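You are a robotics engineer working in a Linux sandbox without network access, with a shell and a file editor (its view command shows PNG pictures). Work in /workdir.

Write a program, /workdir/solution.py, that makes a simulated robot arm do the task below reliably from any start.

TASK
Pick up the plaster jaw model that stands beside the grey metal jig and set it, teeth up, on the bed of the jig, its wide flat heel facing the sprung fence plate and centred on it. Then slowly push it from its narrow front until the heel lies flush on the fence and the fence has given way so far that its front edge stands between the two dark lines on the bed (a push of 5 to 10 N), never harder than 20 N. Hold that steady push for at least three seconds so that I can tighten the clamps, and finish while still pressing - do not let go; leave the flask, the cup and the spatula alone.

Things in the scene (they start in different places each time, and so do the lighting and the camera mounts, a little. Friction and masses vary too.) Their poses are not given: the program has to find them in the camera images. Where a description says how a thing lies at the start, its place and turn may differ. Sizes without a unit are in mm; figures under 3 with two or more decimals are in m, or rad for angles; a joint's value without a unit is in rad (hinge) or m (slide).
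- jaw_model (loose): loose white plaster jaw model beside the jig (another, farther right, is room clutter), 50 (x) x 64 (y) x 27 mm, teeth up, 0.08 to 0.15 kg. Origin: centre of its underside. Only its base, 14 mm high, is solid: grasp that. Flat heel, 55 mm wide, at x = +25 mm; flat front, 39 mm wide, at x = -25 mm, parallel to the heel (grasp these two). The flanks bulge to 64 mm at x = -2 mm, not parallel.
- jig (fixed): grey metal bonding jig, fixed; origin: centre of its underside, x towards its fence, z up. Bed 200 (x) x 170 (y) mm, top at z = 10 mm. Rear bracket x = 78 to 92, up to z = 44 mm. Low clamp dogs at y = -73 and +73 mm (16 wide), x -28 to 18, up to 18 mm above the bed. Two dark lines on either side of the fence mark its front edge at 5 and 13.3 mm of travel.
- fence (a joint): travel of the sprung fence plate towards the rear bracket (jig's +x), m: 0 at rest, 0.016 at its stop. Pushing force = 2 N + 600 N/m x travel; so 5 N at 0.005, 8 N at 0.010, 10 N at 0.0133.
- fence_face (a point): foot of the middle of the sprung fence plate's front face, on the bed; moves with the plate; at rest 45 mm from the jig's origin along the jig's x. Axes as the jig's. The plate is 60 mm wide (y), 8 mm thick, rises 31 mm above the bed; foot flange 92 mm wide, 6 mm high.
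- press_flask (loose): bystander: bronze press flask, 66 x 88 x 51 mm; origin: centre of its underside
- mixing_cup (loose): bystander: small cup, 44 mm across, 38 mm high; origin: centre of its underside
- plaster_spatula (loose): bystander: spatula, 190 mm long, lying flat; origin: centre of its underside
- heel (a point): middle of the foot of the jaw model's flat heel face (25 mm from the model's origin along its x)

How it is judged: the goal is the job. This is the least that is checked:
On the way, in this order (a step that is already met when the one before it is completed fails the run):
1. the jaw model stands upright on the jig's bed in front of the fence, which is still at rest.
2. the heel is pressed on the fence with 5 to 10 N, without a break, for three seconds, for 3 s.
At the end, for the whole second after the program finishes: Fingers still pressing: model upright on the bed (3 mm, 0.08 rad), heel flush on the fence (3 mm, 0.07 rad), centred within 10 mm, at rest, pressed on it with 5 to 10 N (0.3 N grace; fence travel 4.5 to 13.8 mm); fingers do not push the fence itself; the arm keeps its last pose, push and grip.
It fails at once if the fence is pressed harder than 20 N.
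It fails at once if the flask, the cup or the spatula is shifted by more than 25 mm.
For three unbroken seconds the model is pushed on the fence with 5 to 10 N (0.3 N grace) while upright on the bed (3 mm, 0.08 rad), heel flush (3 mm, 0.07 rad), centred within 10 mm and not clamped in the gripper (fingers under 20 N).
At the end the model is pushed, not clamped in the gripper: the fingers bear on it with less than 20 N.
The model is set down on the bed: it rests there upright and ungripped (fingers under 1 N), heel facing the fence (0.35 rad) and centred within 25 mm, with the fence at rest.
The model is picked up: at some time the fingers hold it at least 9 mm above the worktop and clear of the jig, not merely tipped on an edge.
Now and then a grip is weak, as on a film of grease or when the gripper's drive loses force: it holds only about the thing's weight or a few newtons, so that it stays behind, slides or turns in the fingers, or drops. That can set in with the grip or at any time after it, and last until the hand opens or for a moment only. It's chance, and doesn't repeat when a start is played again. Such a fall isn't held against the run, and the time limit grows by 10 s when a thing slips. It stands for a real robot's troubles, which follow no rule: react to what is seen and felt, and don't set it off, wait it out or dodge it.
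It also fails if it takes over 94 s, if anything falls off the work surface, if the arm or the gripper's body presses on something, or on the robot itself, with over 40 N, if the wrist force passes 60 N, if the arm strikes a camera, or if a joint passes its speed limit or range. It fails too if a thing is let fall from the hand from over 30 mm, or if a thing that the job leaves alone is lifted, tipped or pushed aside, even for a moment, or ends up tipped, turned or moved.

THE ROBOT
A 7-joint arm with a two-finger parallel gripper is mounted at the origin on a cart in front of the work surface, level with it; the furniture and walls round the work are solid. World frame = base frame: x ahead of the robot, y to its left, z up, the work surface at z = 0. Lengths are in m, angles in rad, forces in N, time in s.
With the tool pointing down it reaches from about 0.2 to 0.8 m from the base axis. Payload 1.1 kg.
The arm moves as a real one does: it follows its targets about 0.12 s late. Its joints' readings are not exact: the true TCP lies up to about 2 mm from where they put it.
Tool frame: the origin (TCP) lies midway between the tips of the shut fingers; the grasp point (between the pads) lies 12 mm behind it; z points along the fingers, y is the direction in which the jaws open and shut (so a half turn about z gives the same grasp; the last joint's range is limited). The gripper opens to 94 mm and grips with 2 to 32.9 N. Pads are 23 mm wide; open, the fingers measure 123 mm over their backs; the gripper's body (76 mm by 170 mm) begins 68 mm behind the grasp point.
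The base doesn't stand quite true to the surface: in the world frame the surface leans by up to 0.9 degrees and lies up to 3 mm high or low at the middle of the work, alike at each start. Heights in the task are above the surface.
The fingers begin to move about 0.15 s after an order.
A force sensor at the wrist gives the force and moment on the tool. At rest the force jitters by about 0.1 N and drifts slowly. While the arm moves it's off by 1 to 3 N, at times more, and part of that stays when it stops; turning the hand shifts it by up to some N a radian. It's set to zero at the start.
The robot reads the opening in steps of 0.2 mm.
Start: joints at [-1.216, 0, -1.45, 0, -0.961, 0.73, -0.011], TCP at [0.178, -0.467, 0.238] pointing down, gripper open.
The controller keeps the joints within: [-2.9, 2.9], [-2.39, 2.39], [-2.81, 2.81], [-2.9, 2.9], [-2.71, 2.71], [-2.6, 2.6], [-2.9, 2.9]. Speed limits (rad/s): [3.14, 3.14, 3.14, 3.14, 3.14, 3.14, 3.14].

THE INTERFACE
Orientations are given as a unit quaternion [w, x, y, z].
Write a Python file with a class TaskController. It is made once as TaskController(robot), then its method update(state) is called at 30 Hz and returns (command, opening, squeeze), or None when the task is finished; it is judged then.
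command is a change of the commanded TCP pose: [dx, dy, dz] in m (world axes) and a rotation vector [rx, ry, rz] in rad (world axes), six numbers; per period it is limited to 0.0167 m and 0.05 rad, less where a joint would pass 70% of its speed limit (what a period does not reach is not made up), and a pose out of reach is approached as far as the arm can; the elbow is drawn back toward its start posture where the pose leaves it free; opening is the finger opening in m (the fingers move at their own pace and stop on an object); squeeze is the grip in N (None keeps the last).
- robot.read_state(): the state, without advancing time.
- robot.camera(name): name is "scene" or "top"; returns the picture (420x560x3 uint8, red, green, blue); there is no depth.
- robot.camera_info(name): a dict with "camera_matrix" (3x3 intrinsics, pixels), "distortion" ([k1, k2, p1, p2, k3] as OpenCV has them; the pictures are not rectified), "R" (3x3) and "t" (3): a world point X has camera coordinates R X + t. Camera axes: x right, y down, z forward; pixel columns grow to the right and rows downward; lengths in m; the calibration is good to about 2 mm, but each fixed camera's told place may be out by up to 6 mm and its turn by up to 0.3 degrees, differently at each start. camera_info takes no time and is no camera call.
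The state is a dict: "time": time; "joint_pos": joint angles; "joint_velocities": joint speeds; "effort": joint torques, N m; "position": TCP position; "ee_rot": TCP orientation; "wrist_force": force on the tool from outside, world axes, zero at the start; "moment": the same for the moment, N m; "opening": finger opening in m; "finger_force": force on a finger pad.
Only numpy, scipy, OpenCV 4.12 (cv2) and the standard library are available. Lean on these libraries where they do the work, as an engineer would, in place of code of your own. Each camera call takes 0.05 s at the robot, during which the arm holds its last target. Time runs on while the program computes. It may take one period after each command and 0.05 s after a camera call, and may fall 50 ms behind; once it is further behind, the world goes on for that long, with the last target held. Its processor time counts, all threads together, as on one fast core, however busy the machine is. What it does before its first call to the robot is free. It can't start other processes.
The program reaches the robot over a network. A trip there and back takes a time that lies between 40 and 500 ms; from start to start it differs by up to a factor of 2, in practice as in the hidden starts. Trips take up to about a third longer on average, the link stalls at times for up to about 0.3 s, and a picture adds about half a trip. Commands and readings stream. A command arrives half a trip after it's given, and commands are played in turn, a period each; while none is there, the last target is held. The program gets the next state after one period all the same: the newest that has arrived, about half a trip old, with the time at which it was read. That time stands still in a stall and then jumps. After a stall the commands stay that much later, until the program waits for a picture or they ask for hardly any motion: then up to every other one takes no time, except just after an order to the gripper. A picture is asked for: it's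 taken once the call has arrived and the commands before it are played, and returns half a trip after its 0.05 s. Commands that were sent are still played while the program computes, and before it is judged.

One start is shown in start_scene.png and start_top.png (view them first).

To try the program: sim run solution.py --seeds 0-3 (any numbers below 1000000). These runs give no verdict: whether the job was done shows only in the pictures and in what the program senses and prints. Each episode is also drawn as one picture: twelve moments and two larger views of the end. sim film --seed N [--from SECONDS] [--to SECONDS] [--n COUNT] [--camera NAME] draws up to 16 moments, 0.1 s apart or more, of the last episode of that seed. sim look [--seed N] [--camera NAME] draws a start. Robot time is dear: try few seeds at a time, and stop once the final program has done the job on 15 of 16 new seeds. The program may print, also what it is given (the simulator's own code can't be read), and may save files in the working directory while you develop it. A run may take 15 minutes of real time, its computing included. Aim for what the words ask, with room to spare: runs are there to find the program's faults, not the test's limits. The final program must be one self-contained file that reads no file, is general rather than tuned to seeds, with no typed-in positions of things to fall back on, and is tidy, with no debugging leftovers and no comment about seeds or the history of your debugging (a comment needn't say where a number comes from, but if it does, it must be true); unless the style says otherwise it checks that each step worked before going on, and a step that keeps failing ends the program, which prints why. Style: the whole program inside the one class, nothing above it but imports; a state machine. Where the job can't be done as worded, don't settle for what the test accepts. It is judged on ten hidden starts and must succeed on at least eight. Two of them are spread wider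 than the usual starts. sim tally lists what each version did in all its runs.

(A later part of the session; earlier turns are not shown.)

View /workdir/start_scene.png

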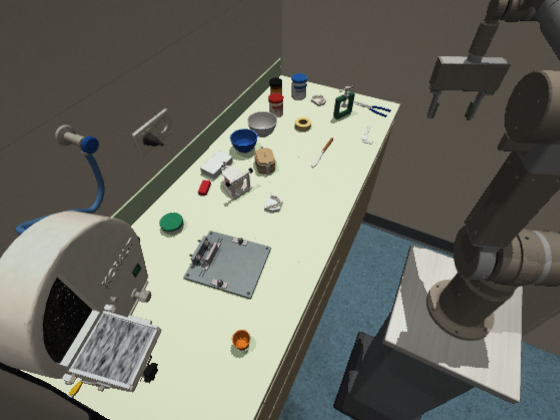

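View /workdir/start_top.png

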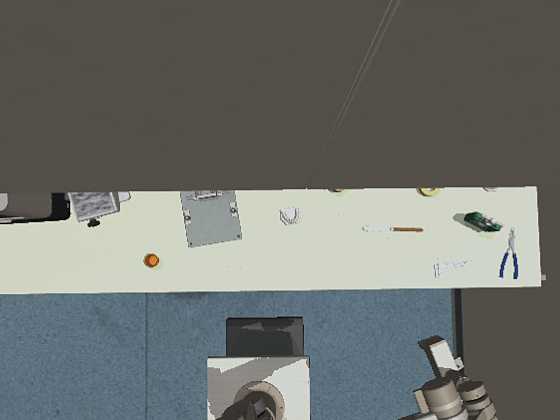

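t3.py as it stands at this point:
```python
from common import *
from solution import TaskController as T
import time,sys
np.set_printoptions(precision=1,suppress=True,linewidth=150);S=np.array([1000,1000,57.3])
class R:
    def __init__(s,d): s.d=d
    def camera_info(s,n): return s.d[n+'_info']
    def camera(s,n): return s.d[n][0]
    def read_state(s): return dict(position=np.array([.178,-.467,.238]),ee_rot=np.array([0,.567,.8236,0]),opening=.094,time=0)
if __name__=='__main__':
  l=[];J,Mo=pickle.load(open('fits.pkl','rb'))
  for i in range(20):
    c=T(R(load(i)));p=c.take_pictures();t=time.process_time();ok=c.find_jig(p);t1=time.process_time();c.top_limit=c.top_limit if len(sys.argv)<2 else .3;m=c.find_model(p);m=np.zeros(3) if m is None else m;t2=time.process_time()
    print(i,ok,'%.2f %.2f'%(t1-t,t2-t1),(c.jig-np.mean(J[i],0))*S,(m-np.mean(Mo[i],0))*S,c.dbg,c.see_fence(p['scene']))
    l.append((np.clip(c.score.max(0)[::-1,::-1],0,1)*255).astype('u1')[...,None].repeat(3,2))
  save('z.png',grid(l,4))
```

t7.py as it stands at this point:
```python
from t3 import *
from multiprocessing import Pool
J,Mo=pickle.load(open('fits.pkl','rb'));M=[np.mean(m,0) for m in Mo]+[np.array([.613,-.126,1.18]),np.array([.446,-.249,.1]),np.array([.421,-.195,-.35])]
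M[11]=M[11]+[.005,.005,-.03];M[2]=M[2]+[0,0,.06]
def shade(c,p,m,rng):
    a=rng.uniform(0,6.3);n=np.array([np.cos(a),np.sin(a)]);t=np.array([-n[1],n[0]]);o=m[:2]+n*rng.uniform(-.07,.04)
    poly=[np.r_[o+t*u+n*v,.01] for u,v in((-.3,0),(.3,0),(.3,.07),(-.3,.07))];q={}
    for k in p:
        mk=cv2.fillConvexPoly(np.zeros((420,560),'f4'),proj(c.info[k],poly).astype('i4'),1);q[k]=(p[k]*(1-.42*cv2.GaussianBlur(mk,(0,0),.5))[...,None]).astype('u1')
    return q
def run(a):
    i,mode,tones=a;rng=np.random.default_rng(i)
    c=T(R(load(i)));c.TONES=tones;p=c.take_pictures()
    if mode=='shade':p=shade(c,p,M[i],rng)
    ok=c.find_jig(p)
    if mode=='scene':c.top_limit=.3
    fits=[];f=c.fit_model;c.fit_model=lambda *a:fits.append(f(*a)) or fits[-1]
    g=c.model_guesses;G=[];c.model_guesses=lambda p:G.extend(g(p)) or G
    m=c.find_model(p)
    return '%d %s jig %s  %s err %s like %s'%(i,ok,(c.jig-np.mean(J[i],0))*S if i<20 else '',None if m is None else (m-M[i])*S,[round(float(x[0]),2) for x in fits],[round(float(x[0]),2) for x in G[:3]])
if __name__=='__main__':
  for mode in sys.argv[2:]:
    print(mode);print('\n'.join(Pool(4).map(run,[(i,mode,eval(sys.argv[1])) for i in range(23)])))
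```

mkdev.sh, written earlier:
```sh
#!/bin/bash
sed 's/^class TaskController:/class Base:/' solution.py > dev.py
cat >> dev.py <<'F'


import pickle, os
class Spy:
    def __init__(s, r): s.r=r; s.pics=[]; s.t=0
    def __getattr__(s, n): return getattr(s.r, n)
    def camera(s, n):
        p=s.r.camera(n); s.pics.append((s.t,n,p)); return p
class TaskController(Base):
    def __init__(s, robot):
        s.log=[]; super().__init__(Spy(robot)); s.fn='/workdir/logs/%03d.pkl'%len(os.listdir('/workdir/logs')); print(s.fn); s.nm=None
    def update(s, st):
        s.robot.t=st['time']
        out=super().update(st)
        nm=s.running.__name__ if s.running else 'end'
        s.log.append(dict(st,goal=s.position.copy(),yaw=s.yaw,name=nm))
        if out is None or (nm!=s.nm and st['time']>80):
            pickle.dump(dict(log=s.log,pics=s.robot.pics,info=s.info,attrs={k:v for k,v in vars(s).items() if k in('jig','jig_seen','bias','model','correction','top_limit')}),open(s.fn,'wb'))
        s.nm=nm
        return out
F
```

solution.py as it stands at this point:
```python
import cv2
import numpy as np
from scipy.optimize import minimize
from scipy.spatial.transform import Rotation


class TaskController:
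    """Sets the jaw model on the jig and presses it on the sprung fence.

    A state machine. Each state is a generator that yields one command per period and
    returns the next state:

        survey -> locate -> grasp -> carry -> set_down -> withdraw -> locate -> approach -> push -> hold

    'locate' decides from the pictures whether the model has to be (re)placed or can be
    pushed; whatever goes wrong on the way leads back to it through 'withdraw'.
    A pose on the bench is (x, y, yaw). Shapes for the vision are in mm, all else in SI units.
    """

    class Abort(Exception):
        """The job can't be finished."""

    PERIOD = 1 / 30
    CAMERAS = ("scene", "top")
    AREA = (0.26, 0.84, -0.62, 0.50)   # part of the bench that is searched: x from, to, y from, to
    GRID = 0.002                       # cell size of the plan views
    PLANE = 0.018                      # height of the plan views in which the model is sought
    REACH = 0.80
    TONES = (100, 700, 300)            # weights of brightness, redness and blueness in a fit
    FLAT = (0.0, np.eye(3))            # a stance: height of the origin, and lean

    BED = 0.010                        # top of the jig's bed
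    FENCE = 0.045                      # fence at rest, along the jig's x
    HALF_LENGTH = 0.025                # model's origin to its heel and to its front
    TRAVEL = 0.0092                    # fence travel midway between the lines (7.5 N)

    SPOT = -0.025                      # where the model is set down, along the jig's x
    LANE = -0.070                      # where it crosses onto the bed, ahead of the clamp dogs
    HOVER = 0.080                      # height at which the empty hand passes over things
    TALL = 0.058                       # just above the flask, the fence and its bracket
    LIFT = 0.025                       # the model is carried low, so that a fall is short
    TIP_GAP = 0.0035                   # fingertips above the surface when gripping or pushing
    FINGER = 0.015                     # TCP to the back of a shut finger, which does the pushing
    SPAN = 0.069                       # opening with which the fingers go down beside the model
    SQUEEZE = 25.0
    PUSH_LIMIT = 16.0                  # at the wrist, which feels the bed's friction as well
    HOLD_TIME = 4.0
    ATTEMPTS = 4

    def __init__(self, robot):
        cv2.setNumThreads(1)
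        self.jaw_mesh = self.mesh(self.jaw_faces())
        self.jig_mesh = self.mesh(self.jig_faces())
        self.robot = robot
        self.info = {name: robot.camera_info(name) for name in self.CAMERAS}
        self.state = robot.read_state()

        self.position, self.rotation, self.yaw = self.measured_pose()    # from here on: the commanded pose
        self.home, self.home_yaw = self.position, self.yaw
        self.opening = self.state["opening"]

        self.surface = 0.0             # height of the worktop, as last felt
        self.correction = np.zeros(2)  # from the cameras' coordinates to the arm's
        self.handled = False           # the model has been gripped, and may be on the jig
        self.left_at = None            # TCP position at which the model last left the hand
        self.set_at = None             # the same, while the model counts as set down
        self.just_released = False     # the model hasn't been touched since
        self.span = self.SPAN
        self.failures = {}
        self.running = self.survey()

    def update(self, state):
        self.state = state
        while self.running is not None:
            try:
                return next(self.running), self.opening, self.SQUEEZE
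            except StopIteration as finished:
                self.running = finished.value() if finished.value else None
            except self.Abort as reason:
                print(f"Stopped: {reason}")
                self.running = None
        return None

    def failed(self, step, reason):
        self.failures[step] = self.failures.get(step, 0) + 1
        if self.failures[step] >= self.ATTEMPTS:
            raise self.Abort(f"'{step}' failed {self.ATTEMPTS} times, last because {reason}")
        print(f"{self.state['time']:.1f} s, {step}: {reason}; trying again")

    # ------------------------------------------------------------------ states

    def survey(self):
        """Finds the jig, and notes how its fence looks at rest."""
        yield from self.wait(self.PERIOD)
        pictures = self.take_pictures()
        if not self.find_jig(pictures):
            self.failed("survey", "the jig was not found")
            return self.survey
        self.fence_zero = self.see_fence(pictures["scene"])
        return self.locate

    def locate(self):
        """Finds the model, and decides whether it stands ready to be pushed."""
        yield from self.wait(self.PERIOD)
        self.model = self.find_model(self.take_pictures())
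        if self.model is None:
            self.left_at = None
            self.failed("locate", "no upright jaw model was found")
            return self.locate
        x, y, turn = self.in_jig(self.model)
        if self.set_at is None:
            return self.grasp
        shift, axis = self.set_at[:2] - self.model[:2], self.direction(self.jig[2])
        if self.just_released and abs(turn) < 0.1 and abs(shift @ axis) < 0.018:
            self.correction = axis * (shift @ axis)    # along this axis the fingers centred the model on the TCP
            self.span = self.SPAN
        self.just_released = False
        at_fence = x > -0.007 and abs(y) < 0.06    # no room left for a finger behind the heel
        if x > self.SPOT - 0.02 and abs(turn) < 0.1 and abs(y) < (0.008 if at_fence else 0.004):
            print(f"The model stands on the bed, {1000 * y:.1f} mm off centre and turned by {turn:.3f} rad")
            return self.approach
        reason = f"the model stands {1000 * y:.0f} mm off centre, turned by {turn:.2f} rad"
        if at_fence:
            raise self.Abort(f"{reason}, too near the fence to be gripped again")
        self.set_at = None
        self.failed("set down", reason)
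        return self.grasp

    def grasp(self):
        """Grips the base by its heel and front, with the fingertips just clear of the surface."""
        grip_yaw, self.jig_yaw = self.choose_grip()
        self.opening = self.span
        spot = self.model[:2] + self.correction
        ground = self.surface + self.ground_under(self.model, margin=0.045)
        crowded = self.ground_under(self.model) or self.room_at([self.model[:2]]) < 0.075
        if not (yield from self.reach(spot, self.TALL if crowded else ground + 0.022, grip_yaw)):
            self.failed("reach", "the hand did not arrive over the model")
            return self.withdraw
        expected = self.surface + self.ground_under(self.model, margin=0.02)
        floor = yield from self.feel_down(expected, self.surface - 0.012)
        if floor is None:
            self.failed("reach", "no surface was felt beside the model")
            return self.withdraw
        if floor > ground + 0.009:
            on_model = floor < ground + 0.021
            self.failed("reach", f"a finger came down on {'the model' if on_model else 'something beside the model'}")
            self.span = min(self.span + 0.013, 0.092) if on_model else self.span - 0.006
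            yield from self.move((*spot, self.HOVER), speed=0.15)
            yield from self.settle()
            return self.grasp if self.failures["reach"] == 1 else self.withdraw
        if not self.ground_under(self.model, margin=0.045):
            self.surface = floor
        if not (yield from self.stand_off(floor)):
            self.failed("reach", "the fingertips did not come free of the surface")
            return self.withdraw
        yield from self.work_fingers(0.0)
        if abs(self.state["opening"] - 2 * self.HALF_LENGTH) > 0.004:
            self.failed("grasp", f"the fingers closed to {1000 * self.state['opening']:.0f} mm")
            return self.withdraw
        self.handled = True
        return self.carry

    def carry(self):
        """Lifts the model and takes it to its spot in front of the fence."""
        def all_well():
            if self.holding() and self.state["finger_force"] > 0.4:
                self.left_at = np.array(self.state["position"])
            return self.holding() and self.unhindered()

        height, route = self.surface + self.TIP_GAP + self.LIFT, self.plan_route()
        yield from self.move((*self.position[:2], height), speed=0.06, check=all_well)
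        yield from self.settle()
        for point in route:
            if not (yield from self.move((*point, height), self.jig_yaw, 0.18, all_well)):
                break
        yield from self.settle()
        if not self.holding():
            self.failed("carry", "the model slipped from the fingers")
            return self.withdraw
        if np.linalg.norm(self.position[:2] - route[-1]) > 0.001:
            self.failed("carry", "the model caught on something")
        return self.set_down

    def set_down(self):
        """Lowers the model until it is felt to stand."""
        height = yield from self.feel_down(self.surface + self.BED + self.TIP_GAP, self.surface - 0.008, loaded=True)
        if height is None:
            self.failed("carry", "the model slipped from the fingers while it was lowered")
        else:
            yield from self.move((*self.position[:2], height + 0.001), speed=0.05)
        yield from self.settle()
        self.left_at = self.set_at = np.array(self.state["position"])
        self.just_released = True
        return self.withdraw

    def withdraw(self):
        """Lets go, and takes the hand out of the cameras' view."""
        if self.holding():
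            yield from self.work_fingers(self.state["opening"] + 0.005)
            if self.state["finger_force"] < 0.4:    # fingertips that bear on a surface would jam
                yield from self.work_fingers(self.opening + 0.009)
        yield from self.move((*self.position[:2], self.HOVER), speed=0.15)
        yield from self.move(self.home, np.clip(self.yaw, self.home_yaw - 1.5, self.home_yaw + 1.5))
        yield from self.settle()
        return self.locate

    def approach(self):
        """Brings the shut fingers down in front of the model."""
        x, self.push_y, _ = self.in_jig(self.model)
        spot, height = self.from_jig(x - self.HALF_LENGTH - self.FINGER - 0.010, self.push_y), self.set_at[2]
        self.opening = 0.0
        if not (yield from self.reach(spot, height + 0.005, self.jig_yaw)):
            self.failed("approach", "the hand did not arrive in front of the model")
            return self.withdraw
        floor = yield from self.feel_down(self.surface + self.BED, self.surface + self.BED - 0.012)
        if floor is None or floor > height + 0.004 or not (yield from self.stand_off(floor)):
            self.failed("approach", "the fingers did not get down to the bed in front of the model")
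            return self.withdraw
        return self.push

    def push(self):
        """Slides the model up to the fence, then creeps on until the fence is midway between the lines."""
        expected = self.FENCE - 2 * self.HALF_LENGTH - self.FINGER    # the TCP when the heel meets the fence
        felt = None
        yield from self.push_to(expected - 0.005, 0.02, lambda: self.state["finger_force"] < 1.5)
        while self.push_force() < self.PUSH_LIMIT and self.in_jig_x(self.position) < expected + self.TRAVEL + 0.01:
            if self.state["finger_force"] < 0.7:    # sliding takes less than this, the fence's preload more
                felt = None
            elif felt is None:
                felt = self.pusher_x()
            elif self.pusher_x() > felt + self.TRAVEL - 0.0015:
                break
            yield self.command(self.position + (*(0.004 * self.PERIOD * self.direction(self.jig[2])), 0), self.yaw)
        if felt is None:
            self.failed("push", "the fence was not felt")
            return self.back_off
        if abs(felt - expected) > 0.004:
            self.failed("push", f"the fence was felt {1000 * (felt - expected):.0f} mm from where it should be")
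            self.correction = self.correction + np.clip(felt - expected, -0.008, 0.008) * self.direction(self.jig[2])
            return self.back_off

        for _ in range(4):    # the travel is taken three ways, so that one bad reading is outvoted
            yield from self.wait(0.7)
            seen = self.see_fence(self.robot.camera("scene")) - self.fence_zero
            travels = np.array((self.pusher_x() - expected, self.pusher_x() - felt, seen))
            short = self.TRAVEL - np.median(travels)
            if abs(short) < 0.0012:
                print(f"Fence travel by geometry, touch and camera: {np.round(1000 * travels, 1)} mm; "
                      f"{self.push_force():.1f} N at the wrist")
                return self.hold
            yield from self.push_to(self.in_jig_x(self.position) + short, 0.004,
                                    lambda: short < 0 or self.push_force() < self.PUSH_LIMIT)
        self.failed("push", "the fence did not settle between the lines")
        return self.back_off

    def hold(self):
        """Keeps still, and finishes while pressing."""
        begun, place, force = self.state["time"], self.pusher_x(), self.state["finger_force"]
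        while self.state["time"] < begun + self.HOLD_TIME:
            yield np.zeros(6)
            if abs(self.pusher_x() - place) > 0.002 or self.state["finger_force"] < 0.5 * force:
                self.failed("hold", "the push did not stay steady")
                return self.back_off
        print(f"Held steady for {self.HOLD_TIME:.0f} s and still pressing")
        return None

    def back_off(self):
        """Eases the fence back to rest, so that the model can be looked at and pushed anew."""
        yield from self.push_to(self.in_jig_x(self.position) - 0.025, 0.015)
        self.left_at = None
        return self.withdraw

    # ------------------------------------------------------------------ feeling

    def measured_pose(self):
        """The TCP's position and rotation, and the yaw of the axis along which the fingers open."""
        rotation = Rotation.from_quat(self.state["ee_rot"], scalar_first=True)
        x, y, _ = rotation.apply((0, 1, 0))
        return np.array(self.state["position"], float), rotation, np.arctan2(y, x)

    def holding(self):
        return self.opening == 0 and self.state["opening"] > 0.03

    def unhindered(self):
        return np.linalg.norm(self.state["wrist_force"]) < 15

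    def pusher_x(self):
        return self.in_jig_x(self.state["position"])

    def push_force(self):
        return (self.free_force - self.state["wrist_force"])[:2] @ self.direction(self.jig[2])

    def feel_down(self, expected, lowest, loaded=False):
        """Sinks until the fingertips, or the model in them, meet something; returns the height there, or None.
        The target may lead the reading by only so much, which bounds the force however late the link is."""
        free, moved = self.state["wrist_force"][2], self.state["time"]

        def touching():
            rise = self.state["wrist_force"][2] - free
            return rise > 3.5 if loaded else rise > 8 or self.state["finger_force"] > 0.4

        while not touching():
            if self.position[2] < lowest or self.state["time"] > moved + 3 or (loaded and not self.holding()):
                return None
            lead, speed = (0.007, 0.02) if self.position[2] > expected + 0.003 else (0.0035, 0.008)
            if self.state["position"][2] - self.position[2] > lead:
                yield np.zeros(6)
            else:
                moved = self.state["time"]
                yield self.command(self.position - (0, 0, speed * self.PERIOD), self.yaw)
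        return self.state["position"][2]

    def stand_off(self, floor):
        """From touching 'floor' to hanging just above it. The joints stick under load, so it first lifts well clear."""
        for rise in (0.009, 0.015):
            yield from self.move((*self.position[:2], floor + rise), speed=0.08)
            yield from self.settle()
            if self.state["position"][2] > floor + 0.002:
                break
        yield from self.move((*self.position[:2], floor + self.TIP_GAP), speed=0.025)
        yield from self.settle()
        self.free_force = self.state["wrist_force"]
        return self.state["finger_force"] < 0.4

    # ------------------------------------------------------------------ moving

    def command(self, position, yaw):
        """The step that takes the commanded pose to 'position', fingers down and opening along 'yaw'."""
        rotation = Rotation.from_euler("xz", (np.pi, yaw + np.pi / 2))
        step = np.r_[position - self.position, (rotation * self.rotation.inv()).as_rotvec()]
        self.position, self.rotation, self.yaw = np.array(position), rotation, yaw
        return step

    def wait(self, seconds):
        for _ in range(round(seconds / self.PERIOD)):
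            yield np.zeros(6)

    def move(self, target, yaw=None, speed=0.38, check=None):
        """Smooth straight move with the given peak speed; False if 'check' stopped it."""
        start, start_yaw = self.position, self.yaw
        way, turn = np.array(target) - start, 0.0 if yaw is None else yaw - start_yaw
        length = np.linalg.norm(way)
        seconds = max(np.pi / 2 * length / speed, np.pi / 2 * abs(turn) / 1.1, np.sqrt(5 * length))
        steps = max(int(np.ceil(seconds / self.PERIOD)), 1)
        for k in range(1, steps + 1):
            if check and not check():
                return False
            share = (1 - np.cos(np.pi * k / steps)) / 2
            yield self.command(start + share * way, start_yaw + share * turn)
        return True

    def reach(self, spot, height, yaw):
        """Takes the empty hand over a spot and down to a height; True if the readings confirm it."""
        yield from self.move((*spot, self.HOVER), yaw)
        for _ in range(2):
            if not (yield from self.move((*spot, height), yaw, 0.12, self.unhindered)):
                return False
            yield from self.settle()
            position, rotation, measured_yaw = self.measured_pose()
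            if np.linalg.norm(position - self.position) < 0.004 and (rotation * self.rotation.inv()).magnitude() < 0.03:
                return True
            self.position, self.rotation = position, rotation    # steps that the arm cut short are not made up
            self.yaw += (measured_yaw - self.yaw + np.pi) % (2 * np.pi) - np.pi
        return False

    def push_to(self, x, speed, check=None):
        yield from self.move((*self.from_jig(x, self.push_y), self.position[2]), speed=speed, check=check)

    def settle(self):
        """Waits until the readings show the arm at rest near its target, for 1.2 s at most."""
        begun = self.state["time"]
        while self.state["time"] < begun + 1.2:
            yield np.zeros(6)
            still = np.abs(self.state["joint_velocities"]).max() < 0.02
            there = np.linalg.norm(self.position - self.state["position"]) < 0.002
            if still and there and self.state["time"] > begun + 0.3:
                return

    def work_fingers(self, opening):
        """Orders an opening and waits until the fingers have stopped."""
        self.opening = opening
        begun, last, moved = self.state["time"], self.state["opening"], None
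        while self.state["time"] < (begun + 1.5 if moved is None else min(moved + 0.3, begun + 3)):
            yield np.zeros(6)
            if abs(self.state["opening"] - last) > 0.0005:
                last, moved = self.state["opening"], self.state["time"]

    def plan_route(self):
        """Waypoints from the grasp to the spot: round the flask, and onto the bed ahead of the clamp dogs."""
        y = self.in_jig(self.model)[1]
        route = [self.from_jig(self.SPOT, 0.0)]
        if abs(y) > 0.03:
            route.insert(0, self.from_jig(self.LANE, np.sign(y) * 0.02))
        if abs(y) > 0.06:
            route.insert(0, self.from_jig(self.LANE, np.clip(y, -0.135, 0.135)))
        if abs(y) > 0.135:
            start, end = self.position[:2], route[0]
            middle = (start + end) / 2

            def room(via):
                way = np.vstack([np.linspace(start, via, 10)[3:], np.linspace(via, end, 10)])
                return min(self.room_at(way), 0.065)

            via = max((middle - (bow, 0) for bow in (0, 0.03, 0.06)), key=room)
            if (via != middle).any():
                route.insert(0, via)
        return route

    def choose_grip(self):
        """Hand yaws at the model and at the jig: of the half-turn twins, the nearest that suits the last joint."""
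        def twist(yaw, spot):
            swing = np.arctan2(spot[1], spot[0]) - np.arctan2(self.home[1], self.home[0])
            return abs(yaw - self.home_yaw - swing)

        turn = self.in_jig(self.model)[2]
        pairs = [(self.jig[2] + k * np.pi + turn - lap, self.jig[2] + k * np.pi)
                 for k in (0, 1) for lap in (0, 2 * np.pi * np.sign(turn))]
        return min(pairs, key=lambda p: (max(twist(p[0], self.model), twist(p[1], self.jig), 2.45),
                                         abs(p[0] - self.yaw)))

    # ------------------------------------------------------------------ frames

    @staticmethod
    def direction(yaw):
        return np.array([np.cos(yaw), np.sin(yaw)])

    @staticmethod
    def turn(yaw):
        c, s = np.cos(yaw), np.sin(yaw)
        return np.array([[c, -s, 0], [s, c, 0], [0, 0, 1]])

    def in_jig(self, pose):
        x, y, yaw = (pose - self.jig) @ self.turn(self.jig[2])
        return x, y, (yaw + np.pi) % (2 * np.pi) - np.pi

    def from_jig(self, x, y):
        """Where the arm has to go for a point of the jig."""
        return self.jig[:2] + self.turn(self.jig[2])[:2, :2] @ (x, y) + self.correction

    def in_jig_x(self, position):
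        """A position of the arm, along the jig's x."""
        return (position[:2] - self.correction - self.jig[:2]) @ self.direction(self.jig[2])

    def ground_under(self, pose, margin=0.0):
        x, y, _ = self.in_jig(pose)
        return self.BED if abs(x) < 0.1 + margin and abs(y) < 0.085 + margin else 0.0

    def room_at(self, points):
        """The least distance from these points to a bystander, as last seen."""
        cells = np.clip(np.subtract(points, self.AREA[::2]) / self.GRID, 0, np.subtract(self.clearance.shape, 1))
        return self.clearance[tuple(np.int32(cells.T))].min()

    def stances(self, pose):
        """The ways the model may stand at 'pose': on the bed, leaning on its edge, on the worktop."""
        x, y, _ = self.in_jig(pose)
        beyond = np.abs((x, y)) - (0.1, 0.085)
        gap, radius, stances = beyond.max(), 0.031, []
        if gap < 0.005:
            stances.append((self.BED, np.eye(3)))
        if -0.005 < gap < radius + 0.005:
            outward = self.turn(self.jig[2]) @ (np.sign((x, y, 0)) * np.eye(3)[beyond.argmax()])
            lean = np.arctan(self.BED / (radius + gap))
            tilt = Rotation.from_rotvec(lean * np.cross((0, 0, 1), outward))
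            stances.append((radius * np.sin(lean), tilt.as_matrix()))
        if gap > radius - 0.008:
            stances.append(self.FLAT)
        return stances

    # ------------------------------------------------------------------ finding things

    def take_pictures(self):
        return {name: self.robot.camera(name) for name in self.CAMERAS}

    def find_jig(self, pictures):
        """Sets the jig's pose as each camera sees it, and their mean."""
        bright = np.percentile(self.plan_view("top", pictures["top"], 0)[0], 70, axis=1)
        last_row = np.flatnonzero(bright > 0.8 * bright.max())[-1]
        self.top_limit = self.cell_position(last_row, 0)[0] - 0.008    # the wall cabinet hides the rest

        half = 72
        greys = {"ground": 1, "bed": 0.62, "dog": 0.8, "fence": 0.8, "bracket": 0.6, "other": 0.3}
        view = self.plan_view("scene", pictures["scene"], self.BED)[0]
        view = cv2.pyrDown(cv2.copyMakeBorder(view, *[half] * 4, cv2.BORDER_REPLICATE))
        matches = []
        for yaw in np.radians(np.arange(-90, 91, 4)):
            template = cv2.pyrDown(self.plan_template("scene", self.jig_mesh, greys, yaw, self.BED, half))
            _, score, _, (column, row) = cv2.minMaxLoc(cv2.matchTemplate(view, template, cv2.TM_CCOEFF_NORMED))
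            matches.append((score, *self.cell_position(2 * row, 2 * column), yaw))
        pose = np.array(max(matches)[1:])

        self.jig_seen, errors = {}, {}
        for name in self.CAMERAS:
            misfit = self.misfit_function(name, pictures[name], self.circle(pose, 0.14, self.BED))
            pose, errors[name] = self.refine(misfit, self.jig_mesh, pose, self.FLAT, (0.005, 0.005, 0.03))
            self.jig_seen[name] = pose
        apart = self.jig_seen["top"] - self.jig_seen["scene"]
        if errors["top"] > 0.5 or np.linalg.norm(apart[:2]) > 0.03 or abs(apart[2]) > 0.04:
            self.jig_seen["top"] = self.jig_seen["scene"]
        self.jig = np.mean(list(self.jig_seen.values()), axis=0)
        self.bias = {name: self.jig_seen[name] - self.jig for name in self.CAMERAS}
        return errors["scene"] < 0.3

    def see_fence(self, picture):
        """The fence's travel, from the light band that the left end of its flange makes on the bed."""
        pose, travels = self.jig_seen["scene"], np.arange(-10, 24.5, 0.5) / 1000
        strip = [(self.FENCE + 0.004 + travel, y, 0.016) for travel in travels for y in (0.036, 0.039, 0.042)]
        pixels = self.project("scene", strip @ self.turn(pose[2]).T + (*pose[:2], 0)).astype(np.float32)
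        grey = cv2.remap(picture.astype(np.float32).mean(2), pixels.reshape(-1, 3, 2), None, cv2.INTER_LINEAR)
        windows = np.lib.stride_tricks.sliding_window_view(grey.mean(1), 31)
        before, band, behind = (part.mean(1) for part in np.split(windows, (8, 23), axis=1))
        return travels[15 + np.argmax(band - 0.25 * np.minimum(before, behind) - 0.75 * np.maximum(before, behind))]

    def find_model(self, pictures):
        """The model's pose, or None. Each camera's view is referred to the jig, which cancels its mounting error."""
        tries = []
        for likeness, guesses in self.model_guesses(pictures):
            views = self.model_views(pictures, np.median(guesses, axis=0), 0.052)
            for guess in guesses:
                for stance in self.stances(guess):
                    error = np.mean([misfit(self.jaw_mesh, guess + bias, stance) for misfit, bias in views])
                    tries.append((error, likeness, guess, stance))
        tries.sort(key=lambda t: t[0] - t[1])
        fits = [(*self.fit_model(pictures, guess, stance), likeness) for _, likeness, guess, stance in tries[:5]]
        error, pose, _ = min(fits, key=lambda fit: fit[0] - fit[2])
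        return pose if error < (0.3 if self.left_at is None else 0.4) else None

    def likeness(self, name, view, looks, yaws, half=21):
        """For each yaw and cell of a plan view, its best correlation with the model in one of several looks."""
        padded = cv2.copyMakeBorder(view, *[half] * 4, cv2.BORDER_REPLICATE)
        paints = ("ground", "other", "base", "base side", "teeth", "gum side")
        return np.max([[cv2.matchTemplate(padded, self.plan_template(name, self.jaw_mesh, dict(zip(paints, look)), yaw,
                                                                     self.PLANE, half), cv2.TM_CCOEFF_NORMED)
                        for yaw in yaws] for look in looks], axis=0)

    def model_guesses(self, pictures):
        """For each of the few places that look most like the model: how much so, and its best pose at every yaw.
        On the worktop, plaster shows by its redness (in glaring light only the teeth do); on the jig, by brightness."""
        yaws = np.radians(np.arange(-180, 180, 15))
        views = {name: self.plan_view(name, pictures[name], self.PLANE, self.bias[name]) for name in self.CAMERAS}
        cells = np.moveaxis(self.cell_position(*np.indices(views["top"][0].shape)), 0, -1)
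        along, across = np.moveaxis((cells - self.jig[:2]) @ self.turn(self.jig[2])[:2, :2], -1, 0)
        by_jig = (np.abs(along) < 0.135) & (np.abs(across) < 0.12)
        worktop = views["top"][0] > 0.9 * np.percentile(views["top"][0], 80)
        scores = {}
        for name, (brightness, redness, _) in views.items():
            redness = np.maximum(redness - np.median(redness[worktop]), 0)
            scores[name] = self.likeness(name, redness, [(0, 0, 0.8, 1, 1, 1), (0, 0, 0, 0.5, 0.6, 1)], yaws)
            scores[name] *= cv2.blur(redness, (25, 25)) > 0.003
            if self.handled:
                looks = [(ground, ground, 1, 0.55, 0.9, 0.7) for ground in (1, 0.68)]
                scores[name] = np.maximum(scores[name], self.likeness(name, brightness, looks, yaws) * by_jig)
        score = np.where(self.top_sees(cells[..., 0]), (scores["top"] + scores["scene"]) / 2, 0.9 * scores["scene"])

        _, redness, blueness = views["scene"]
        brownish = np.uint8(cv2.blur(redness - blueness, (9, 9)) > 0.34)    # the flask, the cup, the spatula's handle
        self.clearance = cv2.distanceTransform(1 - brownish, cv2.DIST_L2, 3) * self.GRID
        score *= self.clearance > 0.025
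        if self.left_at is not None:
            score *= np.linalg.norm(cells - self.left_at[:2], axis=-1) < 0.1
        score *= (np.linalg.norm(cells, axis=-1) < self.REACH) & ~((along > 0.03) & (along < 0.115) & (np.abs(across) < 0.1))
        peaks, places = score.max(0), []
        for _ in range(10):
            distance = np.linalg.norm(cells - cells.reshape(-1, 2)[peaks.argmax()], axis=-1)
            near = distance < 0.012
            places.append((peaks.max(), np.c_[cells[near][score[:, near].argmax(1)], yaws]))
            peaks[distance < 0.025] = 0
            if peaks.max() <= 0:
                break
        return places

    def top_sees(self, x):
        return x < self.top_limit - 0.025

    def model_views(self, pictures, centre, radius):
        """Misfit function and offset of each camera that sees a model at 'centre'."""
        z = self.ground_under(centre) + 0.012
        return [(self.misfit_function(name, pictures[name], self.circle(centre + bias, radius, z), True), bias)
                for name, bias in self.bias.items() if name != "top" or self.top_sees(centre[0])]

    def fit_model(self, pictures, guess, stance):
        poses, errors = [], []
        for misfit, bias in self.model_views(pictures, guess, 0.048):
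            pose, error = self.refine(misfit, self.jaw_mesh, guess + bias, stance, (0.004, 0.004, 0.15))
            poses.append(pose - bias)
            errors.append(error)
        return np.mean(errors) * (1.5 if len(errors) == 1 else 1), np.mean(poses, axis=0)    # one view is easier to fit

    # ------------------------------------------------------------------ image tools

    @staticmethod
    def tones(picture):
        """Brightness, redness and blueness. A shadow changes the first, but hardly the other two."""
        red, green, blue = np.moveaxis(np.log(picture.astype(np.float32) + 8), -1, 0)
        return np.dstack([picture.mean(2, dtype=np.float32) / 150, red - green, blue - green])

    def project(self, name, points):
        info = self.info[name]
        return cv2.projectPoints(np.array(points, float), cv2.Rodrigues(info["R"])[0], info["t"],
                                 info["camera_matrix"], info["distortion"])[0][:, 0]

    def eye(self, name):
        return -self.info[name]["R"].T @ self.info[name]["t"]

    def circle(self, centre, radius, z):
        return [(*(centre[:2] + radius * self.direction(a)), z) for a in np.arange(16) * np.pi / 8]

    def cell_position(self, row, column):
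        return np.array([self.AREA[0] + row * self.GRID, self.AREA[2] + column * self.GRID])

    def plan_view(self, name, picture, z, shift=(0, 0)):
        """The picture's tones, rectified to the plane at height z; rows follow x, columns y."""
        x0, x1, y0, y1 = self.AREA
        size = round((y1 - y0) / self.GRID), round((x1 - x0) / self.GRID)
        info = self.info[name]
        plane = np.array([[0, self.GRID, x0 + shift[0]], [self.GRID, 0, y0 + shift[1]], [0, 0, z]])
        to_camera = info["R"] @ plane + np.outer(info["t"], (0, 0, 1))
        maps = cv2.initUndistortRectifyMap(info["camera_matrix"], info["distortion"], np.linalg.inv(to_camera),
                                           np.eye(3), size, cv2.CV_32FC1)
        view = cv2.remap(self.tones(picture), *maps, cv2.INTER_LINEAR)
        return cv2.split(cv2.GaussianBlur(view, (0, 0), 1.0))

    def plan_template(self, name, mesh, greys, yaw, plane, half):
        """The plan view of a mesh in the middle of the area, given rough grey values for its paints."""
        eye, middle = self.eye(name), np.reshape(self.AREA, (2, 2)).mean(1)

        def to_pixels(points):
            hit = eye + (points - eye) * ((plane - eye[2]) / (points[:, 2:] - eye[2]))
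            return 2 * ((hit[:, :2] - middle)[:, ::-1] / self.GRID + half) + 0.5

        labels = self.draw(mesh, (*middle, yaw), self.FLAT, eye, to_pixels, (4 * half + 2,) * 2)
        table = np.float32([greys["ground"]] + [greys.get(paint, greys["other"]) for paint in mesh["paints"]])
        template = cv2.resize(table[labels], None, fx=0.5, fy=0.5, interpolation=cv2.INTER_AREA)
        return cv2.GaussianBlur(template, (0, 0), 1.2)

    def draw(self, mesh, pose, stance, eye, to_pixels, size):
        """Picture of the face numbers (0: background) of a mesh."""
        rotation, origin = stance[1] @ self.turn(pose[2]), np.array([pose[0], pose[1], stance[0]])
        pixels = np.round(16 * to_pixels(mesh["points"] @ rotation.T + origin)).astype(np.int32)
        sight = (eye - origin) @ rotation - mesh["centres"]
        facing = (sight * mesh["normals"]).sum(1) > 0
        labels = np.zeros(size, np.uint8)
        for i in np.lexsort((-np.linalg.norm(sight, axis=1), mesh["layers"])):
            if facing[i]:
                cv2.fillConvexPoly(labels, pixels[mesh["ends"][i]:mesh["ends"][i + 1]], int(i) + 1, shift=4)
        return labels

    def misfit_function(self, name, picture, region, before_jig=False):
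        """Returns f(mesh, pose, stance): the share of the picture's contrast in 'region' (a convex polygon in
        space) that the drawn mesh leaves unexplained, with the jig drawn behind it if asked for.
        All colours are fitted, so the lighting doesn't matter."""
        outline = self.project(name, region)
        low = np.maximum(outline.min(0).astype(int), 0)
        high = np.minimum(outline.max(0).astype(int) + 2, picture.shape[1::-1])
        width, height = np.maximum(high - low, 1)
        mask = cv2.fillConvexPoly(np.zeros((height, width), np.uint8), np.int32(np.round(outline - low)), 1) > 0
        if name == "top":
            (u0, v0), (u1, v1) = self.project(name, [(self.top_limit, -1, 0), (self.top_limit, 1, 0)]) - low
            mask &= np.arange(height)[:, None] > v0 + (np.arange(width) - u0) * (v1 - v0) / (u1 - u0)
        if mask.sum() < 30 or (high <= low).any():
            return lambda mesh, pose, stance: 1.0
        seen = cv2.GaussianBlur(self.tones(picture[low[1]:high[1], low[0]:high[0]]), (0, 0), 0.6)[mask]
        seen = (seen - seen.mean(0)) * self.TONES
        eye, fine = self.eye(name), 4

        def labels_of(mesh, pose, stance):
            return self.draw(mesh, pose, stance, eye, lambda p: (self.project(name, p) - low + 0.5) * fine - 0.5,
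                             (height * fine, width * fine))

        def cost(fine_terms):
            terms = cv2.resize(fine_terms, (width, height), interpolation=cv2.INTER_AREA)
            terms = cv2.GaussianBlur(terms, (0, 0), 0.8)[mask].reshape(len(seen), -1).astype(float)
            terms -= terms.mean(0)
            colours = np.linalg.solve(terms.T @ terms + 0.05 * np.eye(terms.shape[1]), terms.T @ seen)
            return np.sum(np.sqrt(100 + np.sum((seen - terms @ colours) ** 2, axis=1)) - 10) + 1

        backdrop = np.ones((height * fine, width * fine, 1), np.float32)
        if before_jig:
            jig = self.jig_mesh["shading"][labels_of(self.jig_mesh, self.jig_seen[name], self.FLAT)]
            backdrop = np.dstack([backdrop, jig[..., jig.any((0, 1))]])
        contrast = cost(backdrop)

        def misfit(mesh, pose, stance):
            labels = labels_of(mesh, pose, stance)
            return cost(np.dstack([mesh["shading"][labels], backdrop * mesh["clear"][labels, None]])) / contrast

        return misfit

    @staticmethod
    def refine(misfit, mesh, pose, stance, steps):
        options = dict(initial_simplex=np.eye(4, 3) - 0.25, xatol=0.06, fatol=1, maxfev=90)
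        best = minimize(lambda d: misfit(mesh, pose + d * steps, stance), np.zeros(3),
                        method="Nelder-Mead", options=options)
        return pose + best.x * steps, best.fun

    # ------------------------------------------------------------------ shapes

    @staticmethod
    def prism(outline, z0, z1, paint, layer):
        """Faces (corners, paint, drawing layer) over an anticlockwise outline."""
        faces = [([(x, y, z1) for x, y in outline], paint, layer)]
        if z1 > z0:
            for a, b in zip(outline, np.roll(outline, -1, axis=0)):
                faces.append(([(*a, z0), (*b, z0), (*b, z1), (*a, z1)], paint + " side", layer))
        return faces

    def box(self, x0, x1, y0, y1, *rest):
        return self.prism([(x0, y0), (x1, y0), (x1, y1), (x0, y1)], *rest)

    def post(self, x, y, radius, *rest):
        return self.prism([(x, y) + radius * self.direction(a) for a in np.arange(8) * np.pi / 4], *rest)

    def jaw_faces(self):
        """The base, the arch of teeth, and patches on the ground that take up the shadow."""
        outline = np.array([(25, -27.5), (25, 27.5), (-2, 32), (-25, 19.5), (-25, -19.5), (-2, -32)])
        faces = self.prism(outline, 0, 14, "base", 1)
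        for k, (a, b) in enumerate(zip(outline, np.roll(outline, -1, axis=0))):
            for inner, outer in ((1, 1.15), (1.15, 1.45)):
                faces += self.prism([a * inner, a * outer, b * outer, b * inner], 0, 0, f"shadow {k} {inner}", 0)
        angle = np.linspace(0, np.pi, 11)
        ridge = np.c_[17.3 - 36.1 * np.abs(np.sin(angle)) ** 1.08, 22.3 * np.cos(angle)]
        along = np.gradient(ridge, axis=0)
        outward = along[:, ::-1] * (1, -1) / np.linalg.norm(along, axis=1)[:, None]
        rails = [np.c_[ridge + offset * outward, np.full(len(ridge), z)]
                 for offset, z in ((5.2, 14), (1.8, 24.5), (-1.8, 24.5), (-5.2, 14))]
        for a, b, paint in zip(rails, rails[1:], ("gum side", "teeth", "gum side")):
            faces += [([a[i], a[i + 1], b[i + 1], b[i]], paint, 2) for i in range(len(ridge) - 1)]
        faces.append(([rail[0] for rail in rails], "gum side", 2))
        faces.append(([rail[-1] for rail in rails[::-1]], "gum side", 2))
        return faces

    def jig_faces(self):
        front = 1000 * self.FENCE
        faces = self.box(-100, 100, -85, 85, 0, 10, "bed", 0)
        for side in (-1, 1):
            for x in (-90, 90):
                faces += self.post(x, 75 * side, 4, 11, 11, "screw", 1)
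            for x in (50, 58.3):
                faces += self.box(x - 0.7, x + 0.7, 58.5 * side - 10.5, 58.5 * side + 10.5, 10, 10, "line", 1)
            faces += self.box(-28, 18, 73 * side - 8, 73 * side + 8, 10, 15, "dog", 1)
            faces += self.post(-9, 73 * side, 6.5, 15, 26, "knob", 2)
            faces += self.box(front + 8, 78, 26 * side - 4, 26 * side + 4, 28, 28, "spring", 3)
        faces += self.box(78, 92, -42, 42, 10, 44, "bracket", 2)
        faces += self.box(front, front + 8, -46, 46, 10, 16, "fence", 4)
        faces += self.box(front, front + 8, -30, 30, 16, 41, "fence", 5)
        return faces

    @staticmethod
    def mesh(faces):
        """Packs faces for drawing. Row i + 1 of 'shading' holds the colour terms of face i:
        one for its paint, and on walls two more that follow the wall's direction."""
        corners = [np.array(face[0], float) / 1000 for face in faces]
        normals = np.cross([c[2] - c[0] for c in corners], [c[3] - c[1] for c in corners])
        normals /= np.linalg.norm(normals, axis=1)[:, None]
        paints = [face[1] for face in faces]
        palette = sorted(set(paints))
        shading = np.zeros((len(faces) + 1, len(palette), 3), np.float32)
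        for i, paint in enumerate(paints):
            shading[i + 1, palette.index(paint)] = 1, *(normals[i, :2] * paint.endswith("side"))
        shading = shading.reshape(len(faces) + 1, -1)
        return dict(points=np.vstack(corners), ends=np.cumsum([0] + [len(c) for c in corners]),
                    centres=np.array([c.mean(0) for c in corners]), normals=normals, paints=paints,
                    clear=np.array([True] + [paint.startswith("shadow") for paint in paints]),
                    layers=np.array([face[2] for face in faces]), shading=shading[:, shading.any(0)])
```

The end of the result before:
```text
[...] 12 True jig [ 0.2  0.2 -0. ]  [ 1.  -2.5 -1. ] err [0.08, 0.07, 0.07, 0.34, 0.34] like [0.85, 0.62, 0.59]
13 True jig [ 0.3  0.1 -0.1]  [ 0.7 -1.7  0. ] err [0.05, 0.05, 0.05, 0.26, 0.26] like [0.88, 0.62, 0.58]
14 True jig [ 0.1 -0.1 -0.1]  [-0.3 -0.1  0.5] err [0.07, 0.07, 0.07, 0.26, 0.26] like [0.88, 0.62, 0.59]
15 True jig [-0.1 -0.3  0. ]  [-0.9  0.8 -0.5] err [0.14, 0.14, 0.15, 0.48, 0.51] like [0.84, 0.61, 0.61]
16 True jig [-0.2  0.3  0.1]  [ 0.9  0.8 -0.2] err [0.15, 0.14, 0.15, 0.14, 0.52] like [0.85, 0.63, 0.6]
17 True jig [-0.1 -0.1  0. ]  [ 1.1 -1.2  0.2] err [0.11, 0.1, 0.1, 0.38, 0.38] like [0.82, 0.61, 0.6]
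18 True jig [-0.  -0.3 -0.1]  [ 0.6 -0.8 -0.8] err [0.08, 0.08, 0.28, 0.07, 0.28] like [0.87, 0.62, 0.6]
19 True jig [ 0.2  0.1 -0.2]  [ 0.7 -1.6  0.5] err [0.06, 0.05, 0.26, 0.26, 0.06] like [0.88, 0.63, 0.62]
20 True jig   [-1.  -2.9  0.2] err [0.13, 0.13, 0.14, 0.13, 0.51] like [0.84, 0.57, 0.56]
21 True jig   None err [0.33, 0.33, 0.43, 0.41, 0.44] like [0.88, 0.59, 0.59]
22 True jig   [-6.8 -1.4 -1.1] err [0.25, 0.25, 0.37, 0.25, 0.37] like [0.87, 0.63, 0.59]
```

```bash
cd /workdir; python3 - <<'E'
s=open('solution.py').read()
def rep(a,b):
    global s
    assert s.count(a)==1,a
    s=s.replace(a,b)
rep('''        error, pose, _ = min(fits, key=lambda fit: fit[0] - fit[2])
        return pose if error < (0.3 if self.left_at is None else 0.4) else None
''','''        error, pose, likeness = min(fits, key=lambda fit: fit[0] - fit[2])
        plain = likeness > 0.73 and error < 0.5
        return pose if plain or (self.left_at is not None and error < 0.4) else None
''')
rep('''        pose = np.array(max(matches)[1:])
''','''        score, pose = max(matches)[0], np.array(max(matches)[1:])
''')
rep('return errors["scene"] < 0.3','return score > 0.6 and errors["scene"] < 0.5')
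rep('''            self.failed("survey", "the jig was not found")
''','''            self.failed("survey", "the jig was not found")
            yield from self.change_view()
''')
rep('''            self.left_at = None
            self.failed("locate", "no upright jaw model was found")
''','''            self.failed("locate", "no upright jaw model was found")
            if self.failures["locate"] > 1:
                self.left_at = None    # search the whole bench
            yield from self.change_view()
''')
rep('''        yield from self.push_to(self.in_jig_x(self.position) - 0.025, 0.015)
        self.left_at = None
''','''        yield from self.push_to(self.in_jig_x(self.position) - 0.025, 0.015)
''')
rep("self.move(self.home, np.clip(self.yaw,","self.move(self.view, np.clip(self.yaw,")
rep("        self.home, self.home_yaw = self.position, self.yaw\n","        self.home, self.home_yaw = self.position, self.yaw\n        self.view = self.home          # where the hand waits while pictures are taken\n")
rep('''    def push_to(self''','''    def change_view(self):
        """Swings the waiting arm back, or forth again, so that its shadow falls elsewhere."""
        self.view = self.turn(-0.35) @ self.home if self.view is self.home else self.home
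        yield from self.move(self.view)
        yield from self.settle()

    def push_to(self''')
rep('''            self.failed("grasp", f"the fingers closed to {1000 * self.state['opening']:.0f} mm")
''','''            self.failed("grasp", f"the fingers closed to {1000 * self.state['opening']:.0f} mm")
            self.view = self.other_view()
''')
rep('''        """Swings the waiting arm back, or forth again, so that its shadow falls elsewhere."""
        self.view = self.turn(-0.35) @ self.home if self.view is self.home else self.home
''','''        self.view = self.other_view()
''')
rep('''    def change_view(self):''','''    def other_view(self):
        """The waiting place swung back, or forth again, so that the arm's shadow falls elsewhere."""
        return self.turn(-0.35) @ self.home if self.view is self.home else self.home

    def change_view(self):''')
open('solution.py','w').write(s)
E
cat > t8.py <<'E'
from t3 import *
from t7 import shade
from multiprocessing import Pool
import glob,v2
def run(f):
    d=pickle.load(open(f,'rb'));P=d['pics'];out=[]
    D={c+'_info':d['info'][c] for c in d['info']};D.update(scene=[P[0][2]],top=[P[1][2]])
    c=T(R(D));c.find_jig(c.take_pictures());c.handled=True
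    o=v2.TaskController(R(D));o.find_jig(o.take_pictures())
    for k in range(5,len(P)):
        if P[k][1]!='top':continue
        E=[e for e in d['log'] if e['name'] in('carry','set_down') and e['finger_force']>1 and e['time']<P[k][0]]
        if not E or np.hypot(*[e for e in d['log'] if e['time']<=P[k][0]][-1]['position'][:1],0)>.35:continue
        o.left_at=c.left_at=E[-1]['position'];p=dict(scene=P[k-1][2],top=P[k][2]);r=f[5:]+' %.0f'%P[k][0]
        m0=o.find_model(p);r+=' old %s'%(np.array(o.in_jig(m0))*S)
        for q in(p,shade(c,p,m0,np.random.default_rng(k+len(d['log'])))):
            fits=[];ff=c.fit_model;c.fit_model=lambda *a:fits.append(ff(*a)) or fits[-1]
            m=c.find_model(q);c.fit_model=ff;r+=' | %s %.2f'%(None if m is None else np.array(c.in_jig(m))*S,min(x[0] for x in fits))
        out.append(r)
    return '\n'.join(out)
print('\n'.join(Pool(4).map(run,sorted(glob.glob('logs/*.pkl')))))
E
export OMP_NUM_THREADS=1 OPENBLAS_NUM_THREADS=1; python3 t8.py; python3 t7.py 100,700,300 shade scene | cut -c1-60
```

```text
000.pkl 25 old [-18.3  -1.3  -0. ] | [-18.3  -1.6  -0. ] 0.06 | [-15.7  -0.9  99.3] 0.32
001.pkl 26 old [-19.4  -0.   -0.2] | [-19.   -0.7  -0.1] 0.08 | [-20.6  -1.7  -3.6] 0.25
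15763.pkl 31 old [-19.2   0.3  -0.5] | [-19.    0.6  -0.2] 0.06 | [-19.6   0.1  -0.4] 0.16
22179.pkl 26 old [-17.4   1.5   0.1] | [-17.    1.5   0.3] 0.12 | [-17.5   1.3  -1.3] 0.32
23848.pkl 23 old [-24.9   9.7   0.4] | [-25.    9.8   0.3] 0.12 | [-25.2   9.3   1.9] 0.31
23848.pkl 45 old [-24.7   0.   -0.1] | [-24.9   0.1  -0.1] 0.11 | [-24.8   0.3  -1.6] 0.27
24802.pkl 23 old [-23.   -2.5  -0. ] | [-22.7  -2.8   0. ] 0.14 | [ -60.7  -47.1 -177.2] 0.39
24802.pkl 45 old [18.7 -4.3  0.1] | [19.  -4.7  0. ] 0.22 | [-74.9 -50.  103.9] 0.31
55317.pkl 24 old [-67.1 -96.1  -0.7] | [-66.9 -95.9  -0.8] 0.20 | [ -29.2 -121.3   -0.3] 0.31
55317.pkl 54 old [-16.9   4.4   0.3] | [-16.7   4.4   0. ] 0.11 | None 0.42
55632.pkl 32 old [-18.8   2.2  -0.3] | [-18.4   1.8  -0.3] 0.12 | [-65.7 -60.1  -5.9] 0.28
65489.pkl 28 old [-22.2  -3.4  -0. ] | [-21.9  -3.6  -0.1] 0.14 | None 0.43
81993.pkl 19 old [-78.2 -92.5  -5.1] | [-78.1 -92.   -4. ] 0.23 | [ -57.1 -103.1   -1.7] 0.25
81993.pkl 43 old [-22.6   0.1   0.4] | [-22.6  -0.1   0.6] 0.18 | [-1.2 -2.6 -0.8] 0.25
87880.pkl 26 old [-24.7   2.2  -0.6] | [-24.7   0.8  -0.7] 0.08 | [-26.1   3.3  -3.9] 0.21
shade
0 True jig [-0.1  0.1 -0.1]  [ 0.6 -0.8 -0.6] err [0.16, 0.1
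1 True jig [-0.7 -0.  -0. ]  [-0.7 -1.2 -1.3] err [0.21, 0.2
2 True jig [ 0.1  0.3 -0.1]  [-0.4 -1.1  1.2] err [0.25, 0.2
3 True jig [0.  0.5 0. ]  [ 1.7 -0.1 -2.6] err [0.14, 0.14, 
4 True jig [ 1.9 -2.  -0. ]  [ 1.6 -1.8  5.7] err [0.28, 0.2
5 True jig [-0.2  0.  -0. ]  [-0.7  4.9 -3.6] err [0.36, 0.3
6 True jig [3.4 1.3 0.2]  [  8.8   4.4 -53.9] err [0.43, 0.4
7 True jig [0.1 0.  0.2]  [-0.2 -0.  -1.2] err [0.35, 0.36, 
8 True jig [-0.4  0.3  0. ]  [-1.   0.4  1.9] err [0.32, 0.3
9 True jig [-0.5  0.3  0. ]  [ 0.7 -0.8  0.2] err [0.36, 0.3
10 True jig [ 0.  -0.1 -0.1]  [-1.6 -1.2 -2.4] err [0.25, 0.
11 True jig [0.3 0.6 0.1]  [-1.  -2.9  0.4] err [0.27, 0.27,
12 True jig [ 0.2  0.2 -0. ]  [-0.5  0.3  0.7] err [0.14, 0.
13 True jig [ 0.3  0.1 -0.1]  [-1.   0.4  1.2] err [0.18, 0.
14 True jig [ 0.1 -0.1 -0.1]  [-2.   0.3  0.3] err [0.12, 0.
15 True jig [-0.1 -0.3  0. ]  [  9.8   9.3 -96.1] err [0.4, 
16 True jig [-0.2  0.3  0.1]  [ 1.3 -0.8 -1.3] err [0.3, 0.3
17 True jig [-0.1 -0.1  0. ]  [-0.6  0.1 -1.7] err [0.34, 0.
18 True jig [-0.1 -0.3 -0.1]  [-1.3 -0.9  2. ] err [0.18, 0.
19 True jig [ 0.1 -0.3 -0.1]  [-0.2 -0.6  2.4] err [0.2, 0.2
20 True jig   [0.  0.9 1.9] err [0.29, 0.28, 0.26, 0.41, 0.3
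21 True jig   [ 2.2 -1.4  1.3] err [0.25, 0.24, 0.25, 0.27, 
22 True jig   [-6.3  1.1 -1.9] err [0.16, 0.16, 0.24, 0.16, 
scene
0 True jig [ 0.1 -0.2  0.1]  [ 0.2 -0.5  0.3] err [0.04, 0.0
1 True jig [-0.7 -0.  -0. ]  [ 1.4 -1.7 -1.2] err [0.07, 0.0
2 True jig [ 0.1  0.3 -0.1]  [ 0.3 -0.5  0. ] err [0.06, 0.0
3 True jig [0.  0.5 0. ]  [ 0.8 -1.8  0.9] err [0.06, 0.06, 
4 True jig [0.2 0.3 0. ]  [ 1.  -1.4 -1.7] err [0.15, 0.15, 
5 True jig [-0.2  0.  -0. ]  [ 1.3 -2.6  1.1] err [0.16, 0.1
6 True jig [-0.   0.1 -0. ]  [ 0.6 -0.6 -1. ] err [0.12, 0.1
7 True jig [0.1 0.  0.2]  [-0.5  1.3  0.1] err [0.15, 0.15, 
8 True jig [-0.4  0.3  0. ]  [ 0.9 -1.9 -0.1] err [0.18, 0.1
9 True jig [-0.5  0.5  0.2]  [ 1.4 -0.1  1.9] err [0.16, 0.1
10 True jig [ 0.1 -0.2 -0.1]  [-0.3 -1.8 -0.3] err [0.07, 0.
11 True jig [0.3 0.6 0.1]  [ 0.5 -2.2  0.9] err [0.07, 0.07,
12 True jig [ 0.2  0.2 -0. ]  [ 1.  -2.5 -1. ] err [0.08, 0.
13 True jig [ 0.3  0.1 -0.1]  [ 0.7 -1.7  0. ] err [0.05, 0.
14 True jig [ 0.1 -0.1 -0.1]  [-0.3 -0.1  0.5] err [0.07, 0.
15 True jig [-0.1 -0.3  0. ]  [-0.9  0.8 -0.5] err [0.14, 0.
16 True jig [-0.2  0.3  0.1]  [ 0.9  0.8 -0.2] err [0.15, 0.
17 True jig [-0.1 -0.1  0. ]  [ 1.1 -1.2  0.2] err [0.11, 0.
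18 True jig [-0.  -0.3 -0.1]  [ 0.6 -0.8 -0.8] err [0.08, 0.
19 True jig [ 0.2  0.1 -0.2]  [ 0.7 -1.6  0.5] err [0.06, 0.
20 True jig   [-1.  -2.9  0.2] err [0.13, 0.13, 0.14, 0.13, 
21 True jig   [ 2.1 -4.6  2.6] err [0.33, 0.33, 0.43, 0.41, 
22 True jig   [-6.8 -1.4 -1.1] err [0.25, 0.25, 0.37, 0.25,
```

```bash
cd /workdir; python3 - <<'E'
s=open('solution.py').read()
def rep(a,b):
    global s
    assert s.count(a)==1,a
    s=s.replace(a,b)
rep('''        self.model = self.find_model(self.take_pictures())
        if self.model is None:
            self.failed("locate", "no upright jaw model was found")
            if self.failures["locate"] > 1:
                self.left_at = None    # search the whole bench
            yield from self.change_view()
''','''        fit = self.find_model(self.take_pictures())
        if fit[0] > self.DOUBTFUL:
            yield from self.change_view()
            fit = min(fit, self.find_model(self.take_pictures()), key=lambda f: f[0])
        self.model = fit[1]
        if self.model is None:
            self.failed("locate", "no upright jaw model was found")
            self.left_at = None    # search the whole bench
''')
rep("    FLAT =","    DOUBTFUL = 0.21                    # a misfit that calls for a second look\n    FLAT =")
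rep('''"""The model's pose, or None. Each camera's view is referred to the jig, which cancels its mounting error."""''','''"""The misfit and the model's pose, which is None if it wasn't found.
        Each camera's view is referred to the jig, which cancels its mounting error."""''')
rep('''        plain = likeness > 0.73 and error < 0.5
        return pose if plain or (self.left_at is not None and error < 0.4) else None
''','''        found = (likeness > 0.73 and error < 0.5) or (self.left_at is not None and error < 0.35)
        return (error, pose) if found else (np.inf, None)
''')
rep('''swung back, or forth again, so that the arm's shadow falls elsewhere."""
        return self.turn(-0.35) @ self.home''','''drawn back and in, or out again, so that the arm's shadow falls elsewhere."""
        return 0.8 * self.turn(-0.3) @ self.home''')
open('solution.py','w').write(s)
E
awk 'length>120{print FNR": "$0}' solution.py; ./mkdev.sh; sed 's/^class TaskController(Base):/class Dev(Base):/' dev.py > drop.py; cat >> drop.py <<'F'
class TaskController(Dev):
    DOUBTFUL=0.0
    def find_model(s,p):
        r=super().find_model(p);print('fit',r,s.view.round(2));return r
F
sim run drop.py --seeds 203; sim run solution.py --seeds 204
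```

```text
578:         score *= (np.linalg.norm(cells, axis=-1) < self.REACH) & ~((along > 0.03) & (along < 0.115) & (np.abs(across) < 0.1))
seed 203: ran (81.28 s, 9.26 s of it while the program computed)
  peaks (forces smoothed over 0.04 s; joint_speed as a share of its limit): {'wrist_N': 17.03, 'joint_speed': 0.41}
  printed:
    /workdir/logs/64521.pkl
    fit (np.float64(0.17895661186853704), array([ 0.44723373, -0.25045577,  0.136564  ])) [ 0.18 -0.47  0.24]
    fit (np.float64(0.04876004594896424), array([ 0.44740435, -0.25058513,  0.15084257])) [ 0.03 -0.4   0.19]
    fit (np.float64(0.06701269797195358), array([ 0.59582416,  0.1669479 , -0.15383311])) [ 0.03 -0.4   0.19]
    fit (np.float64(0.06553490903871993), array([ 0.59578388,  0.16710931, -0.14960404])) [ 0.18 -0.47  0.24]
    30.9 s, set down: the model stands 5 mm off centre, turned by 0.01 rad; trying again
    fit (np.float64(0.06668142138963624), array([ 0.59154504,  0.16198106, -0.15888094])) [ 0.18 -0.47  0.24]
    fit (np.float64(0.0653768542717883), array([ 0.59169861,  0.16207617, -0.16031608])) [ 0.03 -0.4   0.19]
    The model stands on the bed, -0.6 mm off centre and turned by -0.000 rad
    Fence travel by geometry, touch and camera: [9.4 9.1 9. ] mm; 9.1 N at the wrist
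    Held steady for 4 s and still pressing
seed 203 drawn, picture: /workdir/pics/film_49_203.png
1 run
seed 204: ran (50.53 s, 3.35 s of it while the program computed)
  peaks (forces smoothed over 0.04 s; joint_speed as a share of its limit): {'wrist_N': 17.67, 'joint_speed': 0.47}
  printed:
    The model stands on the bed, -1.5 mm off centre and turned by 0.022 rad
    Fence travel by geometry, touch and camera: [ 9.7  9.1 10. ] mm; 9.5 N at the wrist
    Held steady for 4 s and still pressing
seed 204 drawn, picture: /workdir/pics/film_50_204.png
1 run
```

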